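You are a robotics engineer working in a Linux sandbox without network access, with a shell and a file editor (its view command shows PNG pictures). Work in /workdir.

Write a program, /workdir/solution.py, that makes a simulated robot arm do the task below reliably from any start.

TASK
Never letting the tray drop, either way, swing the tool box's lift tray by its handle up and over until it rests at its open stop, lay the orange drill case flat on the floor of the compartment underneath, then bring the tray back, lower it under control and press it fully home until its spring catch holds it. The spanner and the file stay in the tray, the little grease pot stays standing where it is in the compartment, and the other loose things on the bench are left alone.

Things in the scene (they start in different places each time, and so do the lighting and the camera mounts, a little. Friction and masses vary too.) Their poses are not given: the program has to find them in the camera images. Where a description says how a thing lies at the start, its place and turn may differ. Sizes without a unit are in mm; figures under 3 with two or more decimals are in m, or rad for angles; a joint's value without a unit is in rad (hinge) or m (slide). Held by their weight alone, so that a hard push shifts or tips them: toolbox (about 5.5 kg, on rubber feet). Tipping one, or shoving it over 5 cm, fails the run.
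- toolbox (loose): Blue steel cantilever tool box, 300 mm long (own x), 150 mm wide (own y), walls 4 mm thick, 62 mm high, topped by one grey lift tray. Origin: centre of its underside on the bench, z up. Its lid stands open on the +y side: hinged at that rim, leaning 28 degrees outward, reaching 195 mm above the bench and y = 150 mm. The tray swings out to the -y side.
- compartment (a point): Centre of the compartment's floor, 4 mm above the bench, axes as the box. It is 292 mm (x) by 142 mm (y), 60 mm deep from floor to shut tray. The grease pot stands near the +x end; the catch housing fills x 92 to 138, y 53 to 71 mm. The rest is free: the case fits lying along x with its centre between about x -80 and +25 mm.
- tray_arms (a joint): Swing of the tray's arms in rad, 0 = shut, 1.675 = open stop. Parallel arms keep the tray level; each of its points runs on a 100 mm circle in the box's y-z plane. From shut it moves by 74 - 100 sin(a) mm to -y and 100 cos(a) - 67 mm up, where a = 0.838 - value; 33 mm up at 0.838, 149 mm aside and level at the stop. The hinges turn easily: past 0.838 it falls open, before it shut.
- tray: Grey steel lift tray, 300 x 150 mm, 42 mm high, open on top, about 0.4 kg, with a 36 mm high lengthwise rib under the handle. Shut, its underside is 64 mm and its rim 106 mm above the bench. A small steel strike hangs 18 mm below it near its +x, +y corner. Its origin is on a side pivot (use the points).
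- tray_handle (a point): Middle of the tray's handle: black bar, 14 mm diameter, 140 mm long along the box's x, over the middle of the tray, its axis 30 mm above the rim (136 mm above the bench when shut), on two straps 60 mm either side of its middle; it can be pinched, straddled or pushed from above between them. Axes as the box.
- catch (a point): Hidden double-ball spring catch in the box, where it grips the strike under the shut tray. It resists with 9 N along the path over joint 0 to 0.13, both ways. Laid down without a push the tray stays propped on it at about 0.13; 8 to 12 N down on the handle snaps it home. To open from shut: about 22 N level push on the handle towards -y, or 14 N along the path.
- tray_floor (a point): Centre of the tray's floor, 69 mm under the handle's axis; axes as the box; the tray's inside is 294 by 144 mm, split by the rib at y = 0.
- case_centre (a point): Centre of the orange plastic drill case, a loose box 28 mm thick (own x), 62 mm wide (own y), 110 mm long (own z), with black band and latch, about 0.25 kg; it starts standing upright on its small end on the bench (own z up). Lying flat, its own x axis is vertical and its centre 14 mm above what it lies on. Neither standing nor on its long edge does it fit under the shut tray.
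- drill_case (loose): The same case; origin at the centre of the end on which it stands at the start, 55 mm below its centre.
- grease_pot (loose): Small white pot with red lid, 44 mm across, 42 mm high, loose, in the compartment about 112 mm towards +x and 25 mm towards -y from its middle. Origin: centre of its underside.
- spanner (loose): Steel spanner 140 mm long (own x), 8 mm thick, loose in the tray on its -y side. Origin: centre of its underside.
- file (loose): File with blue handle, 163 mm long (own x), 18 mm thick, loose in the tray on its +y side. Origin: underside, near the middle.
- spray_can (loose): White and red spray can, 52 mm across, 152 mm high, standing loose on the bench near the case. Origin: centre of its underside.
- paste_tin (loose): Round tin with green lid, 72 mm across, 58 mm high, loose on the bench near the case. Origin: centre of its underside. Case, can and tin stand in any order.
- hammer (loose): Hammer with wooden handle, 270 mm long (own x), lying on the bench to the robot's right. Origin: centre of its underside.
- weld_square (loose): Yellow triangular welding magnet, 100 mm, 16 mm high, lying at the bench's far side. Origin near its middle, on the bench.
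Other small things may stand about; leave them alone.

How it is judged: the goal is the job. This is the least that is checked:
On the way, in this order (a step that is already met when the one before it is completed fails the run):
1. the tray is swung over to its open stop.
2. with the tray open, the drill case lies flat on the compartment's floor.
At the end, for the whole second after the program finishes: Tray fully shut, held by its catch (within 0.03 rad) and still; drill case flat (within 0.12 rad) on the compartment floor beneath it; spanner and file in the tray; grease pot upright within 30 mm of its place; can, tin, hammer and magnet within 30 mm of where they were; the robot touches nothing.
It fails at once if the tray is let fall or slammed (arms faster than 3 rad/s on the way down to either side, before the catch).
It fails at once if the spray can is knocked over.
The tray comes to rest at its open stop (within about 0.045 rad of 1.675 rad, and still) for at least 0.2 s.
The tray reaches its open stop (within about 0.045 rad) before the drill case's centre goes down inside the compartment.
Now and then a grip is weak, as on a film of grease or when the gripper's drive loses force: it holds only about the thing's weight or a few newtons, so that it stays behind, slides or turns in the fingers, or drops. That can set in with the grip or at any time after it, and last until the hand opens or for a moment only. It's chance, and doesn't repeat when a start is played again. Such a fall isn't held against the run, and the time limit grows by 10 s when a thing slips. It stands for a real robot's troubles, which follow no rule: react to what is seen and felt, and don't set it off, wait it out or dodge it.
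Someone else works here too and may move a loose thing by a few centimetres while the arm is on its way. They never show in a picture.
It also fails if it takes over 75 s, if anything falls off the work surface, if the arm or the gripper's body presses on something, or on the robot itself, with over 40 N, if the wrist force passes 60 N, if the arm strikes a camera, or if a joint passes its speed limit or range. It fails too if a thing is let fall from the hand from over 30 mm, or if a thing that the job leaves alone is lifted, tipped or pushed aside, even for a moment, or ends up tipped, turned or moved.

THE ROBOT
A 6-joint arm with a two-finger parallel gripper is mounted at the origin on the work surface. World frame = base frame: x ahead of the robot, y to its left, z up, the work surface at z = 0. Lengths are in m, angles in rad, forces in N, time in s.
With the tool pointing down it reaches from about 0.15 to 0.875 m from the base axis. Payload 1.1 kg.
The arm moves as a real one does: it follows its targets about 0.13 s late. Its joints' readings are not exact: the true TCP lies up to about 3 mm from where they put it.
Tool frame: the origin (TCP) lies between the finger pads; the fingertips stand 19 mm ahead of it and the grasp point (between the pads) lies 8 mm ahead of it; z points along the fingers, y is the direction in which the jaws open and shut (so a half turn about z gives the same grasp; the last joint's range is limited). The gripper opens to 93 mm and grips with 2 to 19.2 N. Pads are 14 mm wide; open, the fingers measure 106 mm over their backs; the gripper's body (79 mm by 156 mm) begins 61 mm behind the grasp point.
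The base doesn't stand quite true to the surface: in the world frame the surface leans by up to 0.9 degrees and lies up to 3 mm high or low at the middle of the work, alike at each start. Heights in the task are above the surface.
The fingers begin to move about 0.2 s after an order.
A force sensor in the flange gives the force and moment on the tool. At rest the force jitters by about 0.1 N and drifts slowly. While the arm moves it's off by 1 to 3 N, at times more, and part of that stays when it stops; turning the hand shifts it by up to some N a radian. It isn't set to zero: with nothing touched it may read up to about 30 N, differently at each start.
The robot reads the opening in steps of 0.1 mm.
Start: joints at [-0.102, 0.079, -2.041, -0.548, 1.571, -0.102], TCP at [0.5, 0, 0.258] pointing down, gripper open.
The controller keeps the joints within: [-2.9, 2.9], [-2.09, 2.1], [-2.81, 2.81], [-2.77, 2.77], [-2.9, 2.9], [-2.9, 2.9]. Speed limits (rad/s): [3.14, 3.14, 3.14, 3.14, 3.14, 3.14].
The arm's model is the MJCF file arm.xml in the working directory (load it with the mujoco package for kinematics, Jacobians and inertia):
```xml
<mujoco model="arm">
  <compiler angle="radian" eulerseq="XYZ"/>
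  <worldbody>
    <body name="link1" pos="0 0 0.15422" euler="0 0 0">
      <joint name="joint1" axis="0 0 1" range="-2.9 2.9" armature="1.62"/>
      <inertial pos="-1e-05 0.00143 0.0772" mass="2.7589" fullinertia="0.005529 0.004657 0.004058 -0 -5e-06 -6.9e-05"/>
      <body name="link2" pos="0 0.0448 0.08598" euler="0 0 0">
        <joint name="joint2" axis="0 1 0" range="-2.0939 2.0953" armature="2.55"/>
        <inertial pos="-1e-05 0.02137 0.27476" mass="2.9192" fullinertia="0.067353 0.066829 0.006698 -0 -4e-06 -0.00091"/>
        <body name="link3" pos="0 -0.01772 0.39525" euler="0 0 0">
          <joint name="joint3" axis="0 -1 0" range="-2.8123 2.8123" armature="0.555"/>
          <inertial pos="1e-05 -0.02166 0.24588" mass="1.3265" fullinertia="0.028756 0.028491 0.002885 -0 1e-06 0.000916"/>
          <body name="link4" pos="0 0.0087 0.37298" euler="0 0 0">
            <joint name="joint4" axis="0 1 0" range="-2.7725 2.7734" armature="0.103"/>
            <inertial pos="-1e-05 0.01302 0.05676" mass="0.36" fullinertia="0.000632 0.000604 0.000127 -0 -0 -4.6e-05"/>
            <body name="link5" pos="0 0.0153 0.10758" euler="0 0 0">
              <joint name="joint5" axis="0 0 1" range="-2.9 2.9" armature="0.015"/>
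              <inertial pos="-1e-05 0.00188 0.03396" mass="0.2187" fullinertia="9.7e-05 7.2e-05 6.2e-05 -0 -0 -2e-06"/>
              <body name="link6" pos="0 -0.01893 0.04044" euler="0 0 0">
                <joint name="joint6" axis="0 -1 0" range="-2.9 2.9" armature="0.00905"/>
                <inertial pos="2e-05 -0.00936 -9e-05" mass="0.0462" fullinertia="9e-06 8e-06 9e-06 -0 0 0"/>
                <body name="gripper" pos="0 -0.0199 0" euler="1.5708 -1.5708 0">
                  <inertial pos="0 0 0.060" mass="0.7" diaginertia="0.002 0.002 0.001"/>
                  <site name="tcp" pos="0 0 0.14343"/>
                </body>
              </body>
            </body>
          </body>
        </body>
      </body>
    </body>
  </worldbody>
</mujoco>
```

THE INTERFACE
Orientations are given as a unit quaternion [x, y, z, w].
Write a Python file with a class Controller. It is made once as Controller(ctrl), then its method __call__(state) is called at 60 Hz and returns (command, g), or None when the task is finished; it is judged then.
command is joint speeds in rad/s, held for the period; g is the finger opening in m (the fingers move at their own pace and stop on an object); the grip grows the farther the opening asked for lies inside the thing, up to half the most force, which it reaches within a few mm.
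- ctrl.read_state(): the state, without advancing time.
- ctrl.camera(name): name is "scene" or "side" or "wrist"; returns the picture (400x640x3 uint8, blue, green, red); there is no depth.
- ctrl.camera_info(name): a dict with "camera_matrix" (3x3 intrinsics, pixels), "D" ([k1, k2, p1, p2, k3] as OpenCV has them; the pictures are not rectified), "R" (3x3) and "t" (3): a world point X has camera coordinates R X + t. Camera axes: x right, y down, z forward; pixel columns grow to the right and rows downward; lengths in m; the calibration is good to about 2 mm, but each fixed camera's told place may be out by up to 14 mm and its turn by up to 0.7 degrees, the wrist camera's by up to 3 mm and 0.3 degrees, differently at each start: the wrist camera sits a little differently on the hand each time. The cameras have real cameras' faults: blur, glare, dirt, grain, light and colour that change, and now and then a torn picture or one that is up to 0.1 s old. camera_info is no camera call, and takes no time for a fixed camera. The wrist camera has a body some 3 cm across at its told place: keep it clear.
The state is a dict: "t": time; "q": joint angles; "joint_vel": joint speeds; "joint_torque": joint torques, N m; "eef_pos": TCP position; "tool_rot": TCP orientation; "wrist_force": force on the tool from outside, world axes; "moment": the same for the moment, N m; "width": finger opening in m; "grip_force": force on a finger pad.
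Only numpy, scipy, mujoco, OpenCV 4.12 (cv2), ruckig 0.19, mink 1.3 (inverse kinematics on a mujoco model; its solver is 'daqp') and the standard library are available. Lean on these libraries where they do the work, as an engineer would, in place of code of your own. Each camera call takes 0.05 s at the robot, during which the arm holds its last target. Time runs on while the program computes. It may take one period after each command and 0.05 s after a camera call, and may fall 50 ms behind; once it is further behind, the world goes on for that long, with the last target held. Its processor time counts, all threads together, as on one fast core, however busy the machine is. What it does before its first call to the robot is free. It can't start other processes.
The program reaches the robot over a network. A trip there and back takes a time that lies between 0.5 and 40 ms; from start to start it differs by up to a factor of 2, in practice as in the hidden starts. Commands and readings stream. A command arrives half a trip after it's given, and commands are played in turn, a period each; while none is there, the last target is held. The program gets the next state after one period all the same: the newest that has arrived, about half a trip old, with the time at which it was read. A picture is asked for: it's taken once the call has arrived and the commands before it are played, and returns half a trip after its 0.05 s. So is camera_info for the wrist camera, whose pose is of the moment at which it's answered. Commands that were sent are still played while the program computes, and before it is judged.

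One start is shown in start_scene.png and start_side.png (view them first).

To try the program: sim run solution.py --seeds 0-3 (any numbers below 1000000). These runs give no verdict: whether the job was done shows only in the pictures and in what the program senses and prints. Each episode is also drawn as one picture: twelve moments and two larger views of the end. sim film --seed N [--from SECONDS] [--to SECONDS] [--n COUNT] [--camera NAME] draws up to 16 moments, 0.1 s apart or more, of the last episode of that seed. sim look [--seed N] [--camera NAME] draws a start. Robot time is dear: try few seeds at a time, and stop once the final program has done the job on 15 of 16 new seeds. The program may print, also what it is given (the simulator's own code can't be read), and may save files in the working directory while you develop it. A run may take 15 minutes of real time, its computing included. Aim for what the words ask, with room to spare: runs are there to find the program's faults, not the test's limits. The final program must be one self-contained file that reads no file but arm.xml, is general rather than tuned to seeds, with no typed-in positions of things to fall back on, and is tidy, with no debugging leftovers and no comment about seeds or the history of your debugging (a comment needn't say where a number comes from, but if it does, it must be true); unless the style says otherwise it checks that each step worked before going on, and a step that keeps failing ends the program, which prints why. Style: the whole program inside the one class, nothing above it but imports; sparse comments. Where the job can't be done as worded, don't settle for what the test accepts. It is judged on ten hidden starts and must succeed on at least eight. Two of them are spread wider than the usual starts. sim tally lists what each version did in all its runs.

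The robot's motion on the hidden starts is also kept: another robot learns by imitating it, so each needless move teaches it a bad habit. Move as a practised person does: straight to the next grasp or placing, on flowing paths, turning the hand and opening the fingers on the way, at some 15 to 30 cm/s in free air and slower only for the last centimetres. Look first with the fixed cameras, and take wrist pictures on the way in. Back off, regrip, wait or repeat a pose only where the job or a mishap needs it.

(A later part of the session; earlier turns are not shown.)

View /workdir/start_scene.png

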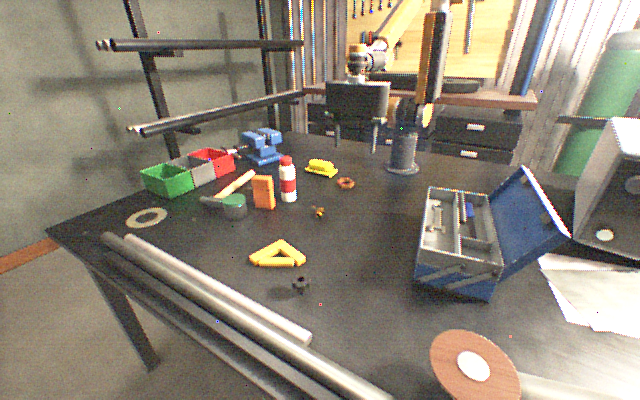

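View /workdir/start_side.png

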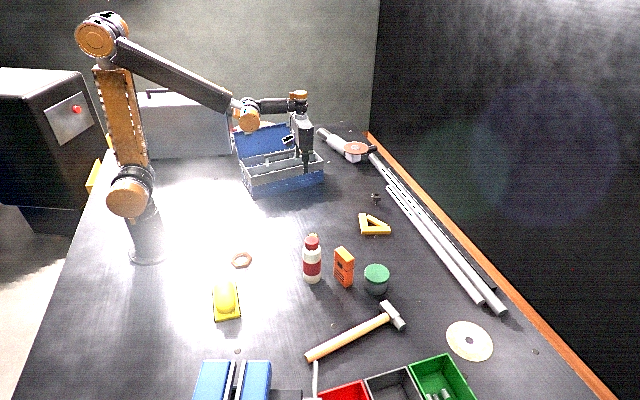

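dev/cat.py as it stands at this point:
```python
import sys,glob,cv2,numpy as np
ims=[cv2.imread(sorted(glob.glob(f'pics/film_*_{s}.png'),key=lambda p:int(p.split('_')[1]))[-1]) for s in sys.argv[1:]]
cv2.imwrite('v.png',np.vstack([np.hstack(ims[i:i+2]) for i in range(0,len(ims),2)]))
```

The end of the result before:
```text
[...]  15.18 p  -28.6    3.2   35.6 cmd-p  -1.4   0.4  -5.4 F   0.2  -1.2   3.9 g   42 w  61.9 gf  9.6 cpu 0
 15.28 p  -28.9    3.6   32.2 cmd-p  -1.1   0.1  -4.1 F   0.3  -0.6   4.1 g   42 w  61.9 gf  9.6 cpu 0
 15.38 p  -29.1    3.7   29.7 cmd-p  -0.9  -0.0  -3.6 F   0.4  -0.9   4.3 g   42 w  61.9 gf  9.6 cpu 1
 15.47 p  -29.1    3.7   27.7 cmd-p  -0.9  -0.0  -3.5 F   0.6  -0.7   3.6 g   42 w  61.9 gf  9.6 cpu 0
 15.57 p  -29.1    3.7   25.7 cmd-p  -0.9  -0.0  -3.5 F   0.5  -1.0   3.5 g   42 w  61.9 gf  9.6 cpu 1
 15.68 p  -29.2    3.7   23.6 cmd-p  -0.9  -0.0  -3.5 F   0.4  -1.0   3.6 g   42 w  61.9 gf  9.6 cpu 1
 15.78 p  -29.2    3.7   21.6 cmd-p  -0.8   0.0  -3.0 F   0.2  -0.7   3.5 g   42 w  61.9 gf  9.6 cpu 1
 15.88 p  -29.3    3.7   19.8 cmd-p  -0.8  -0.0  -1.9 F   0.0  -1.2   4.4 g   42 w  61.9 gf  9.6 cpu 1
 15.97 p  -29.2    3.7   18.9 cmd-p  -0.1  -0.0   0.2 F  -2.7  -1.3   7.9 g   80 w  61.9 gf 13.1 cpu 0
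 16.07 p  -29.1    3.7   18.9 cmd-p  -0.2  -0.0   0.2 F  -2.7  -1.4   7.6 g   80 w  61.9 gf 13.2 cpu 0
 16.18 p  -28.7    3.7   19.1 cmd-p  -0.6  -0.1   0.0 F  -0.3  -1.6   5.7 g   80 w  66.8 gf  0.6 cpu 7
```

```bash
cd /workdir && cp dev/full.py solution.py && md5sum solution.py && sim run solution.py --seeds 132-135 | grep -v drawn; python dev/cat.py 132 133; cp v.png v1.png; python dev/cat.py 134 135
```

View /workdir/v1.png

View /workdir/v.png

```text
4cf1e7d8a924f1193459a5689b09cb3a  solution.py
seed 132: ran (22.71 s)
  peaks (forces smoothed over 0.04 s; joint_speed as a share of its limit): {'wrist_N': 20.0, 'joint_speed': 0.59}
seed 133: ran (21.79 s)
  peaks (forces smoothed over 0.04 s; joint_speed as a share of its limit): {'wrist_N': 19.86, 'joint_speed': 0.61}; upsets: ['drill_case was moved 21 mm at 4.3 s']
seed 134: ran (23.25 s)
  peaks (forces smoothed over 0.04 s; joint_speed as a share of its limit): {'wrist_N': 21.81, 'joint_speed': 0.61}; upsets: ['drill_case was moved 31 mm at 7.4 s']
seed 135: ran (22.44 s)
  peaks (forces smoothed over 0.04 s; joint_speed as a share of its limit): {'wrist_N': 20.68, 'joint_speed': 0.61}
4 run
```

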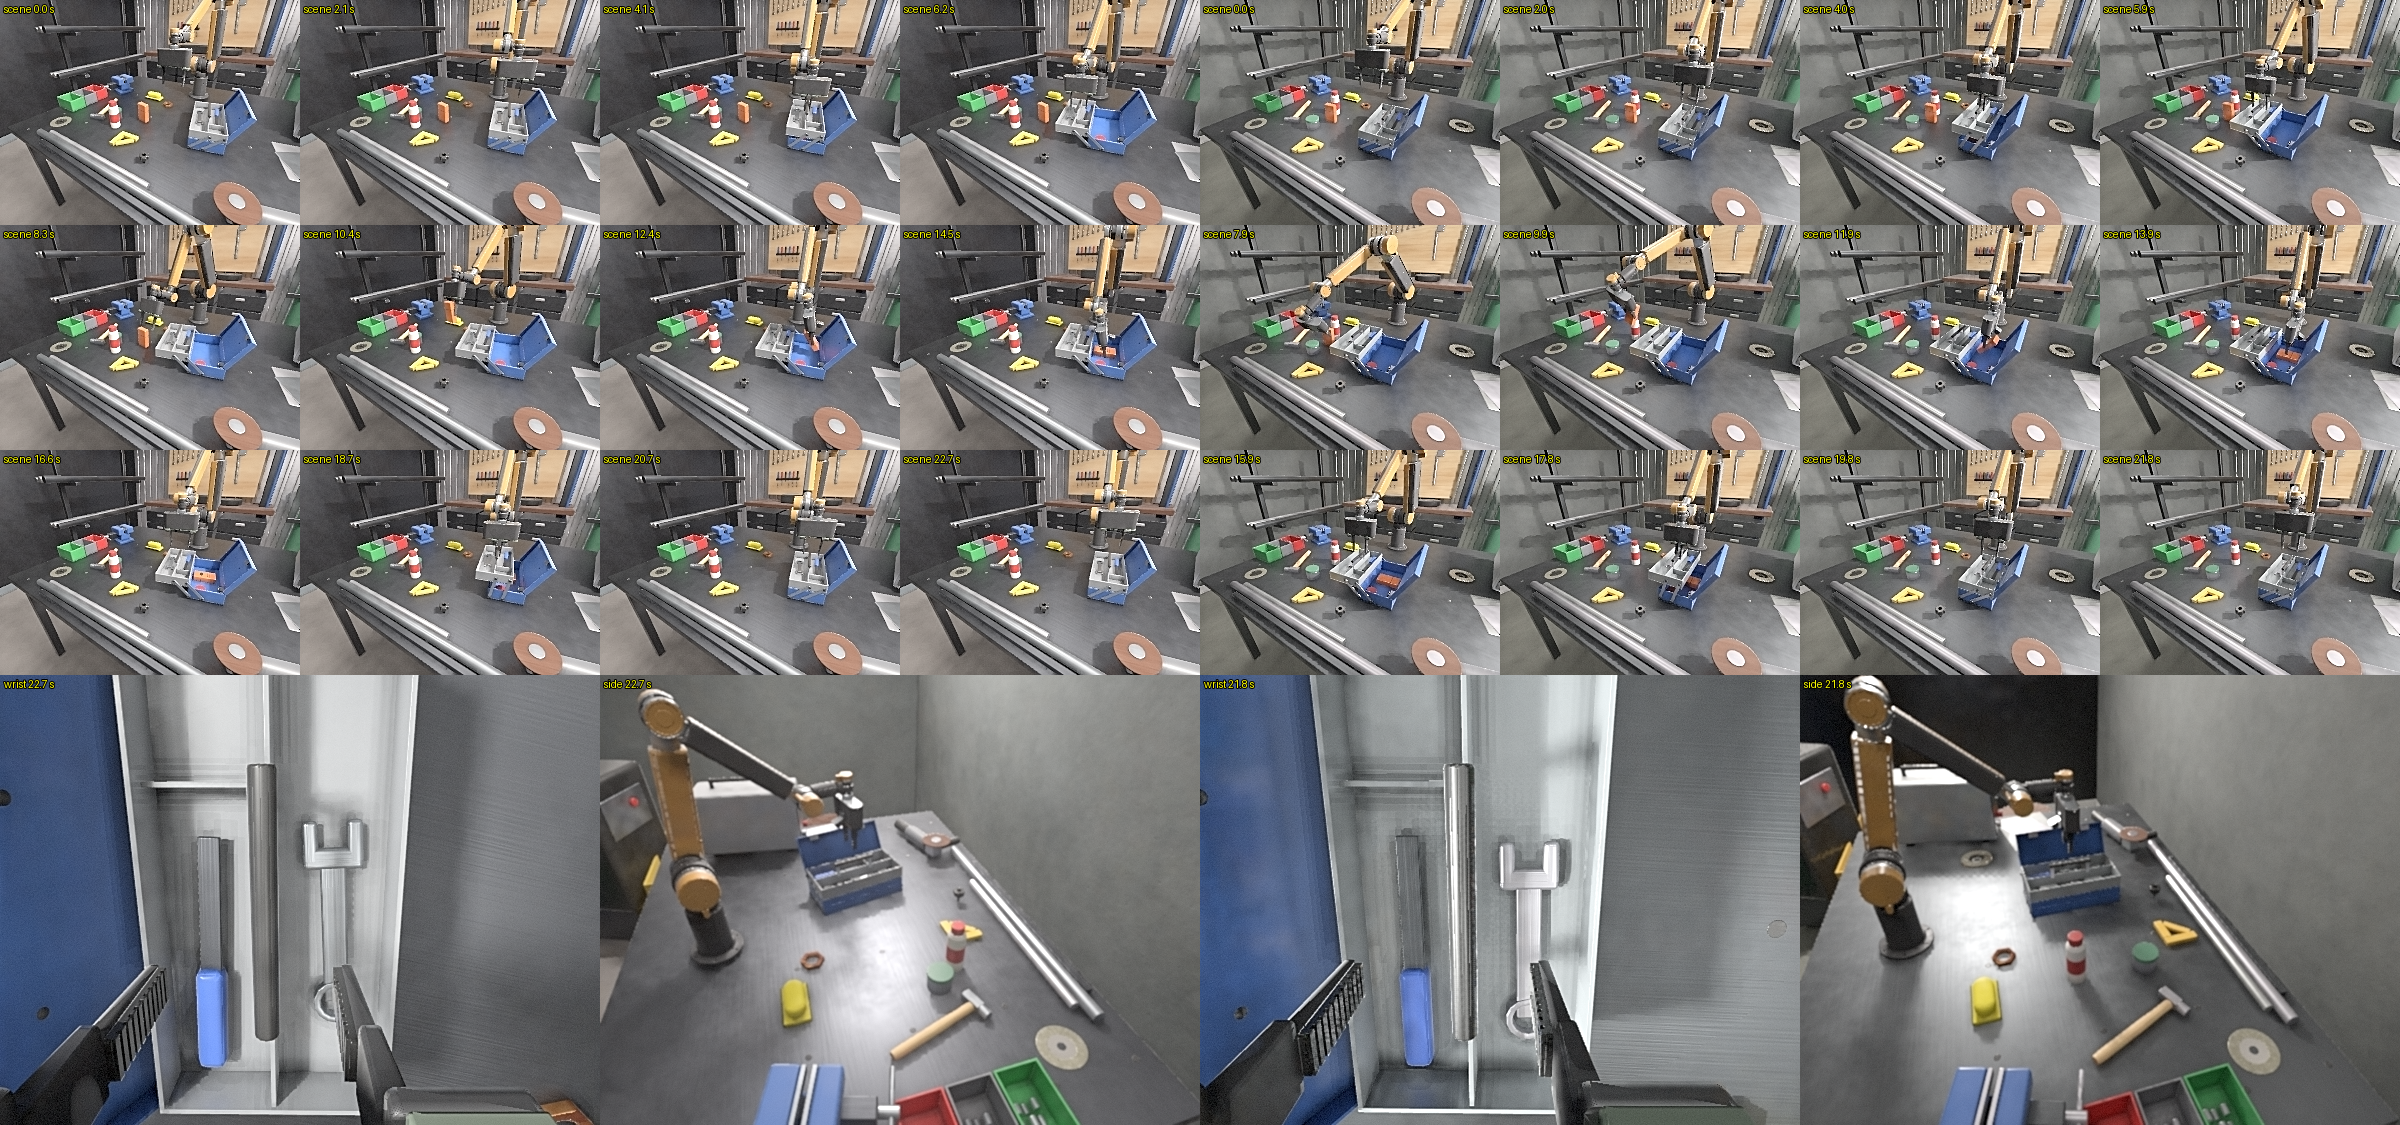

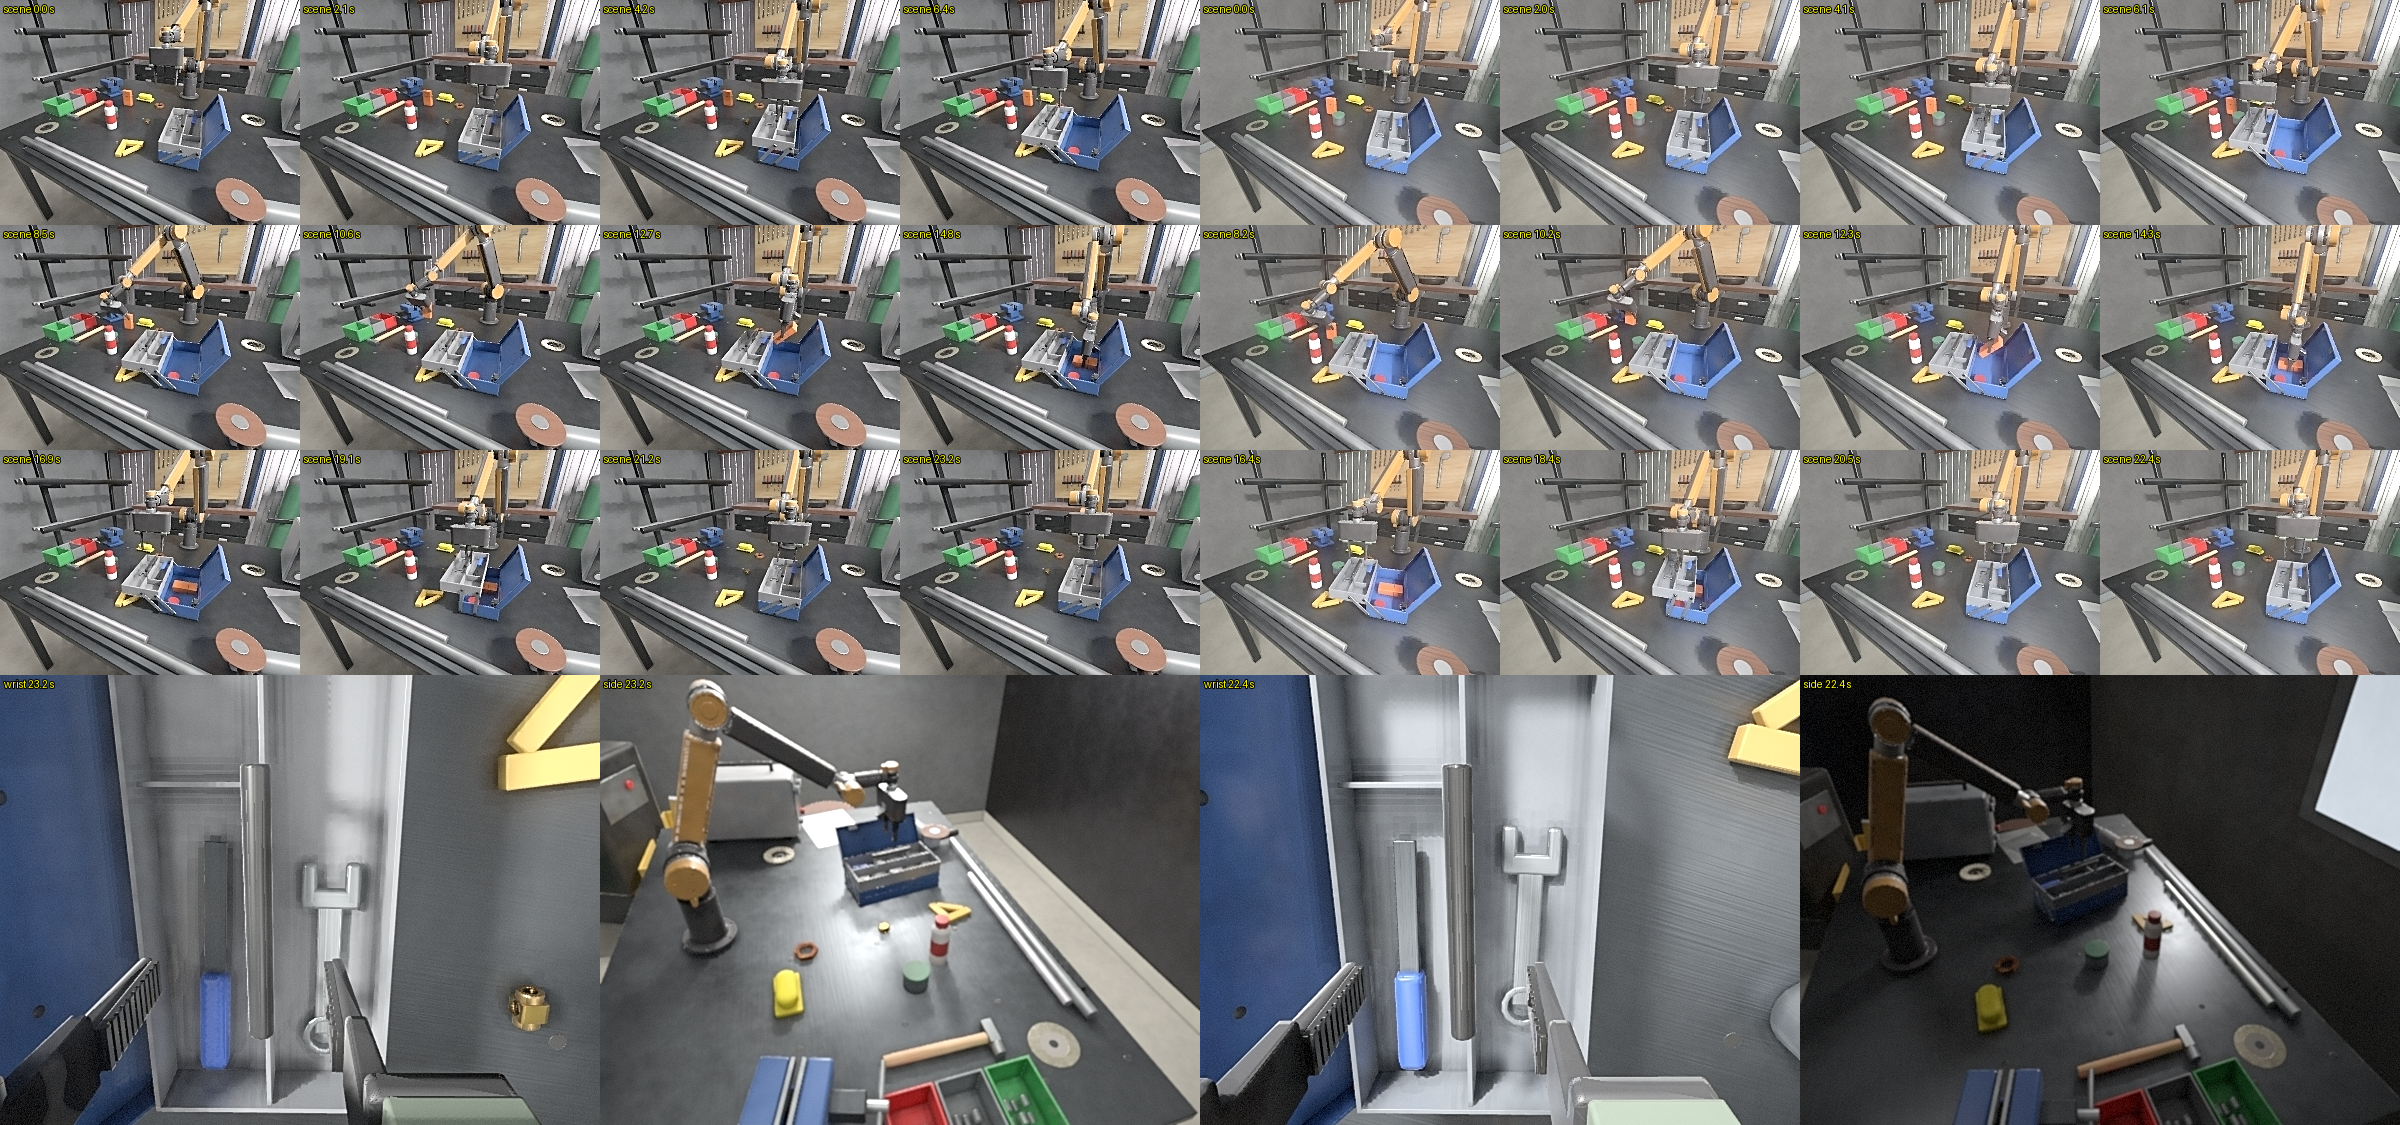

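```bash
cd /workdir && sim run solution.py --seeds 136-139 | grep -v drawn; python dev/cat.py 136 137; cp v.png v1.png; python dev/cat.py 138 139
```

View /workdir/v1.png

View /workdir/v.png

```text
seed 136: ran (22.41 s)
  peaks (forces smoothed over 0.04 s; joint_speed as a share of its limit): {'wrist_N': 20.49, 'joint_speed': 0.59}; upsets: ['drill_case was moved 29 mm at 6.7 s']
seed 137: ran (22.98 s)
  peaks (forces smoothed over 0.04 s; joint_speed as a share of its limit): {'wrist_N': 19.88, 'joint_speed': 0.61}
seed 138: ran (24.36 s)
  peaks (forces smoothed over 0.04 s; joint_speed as a share of its limit): {'wrist_N': 20.72, 'joint_speed': 0.61}
seed 139: ran (29.46 s)
  peaks (forces smoothed over 0.04 s; joint_speed as a share of its limit): {'wrist_N': 19.36, 'joint_speed': 0.61}
4 run
```

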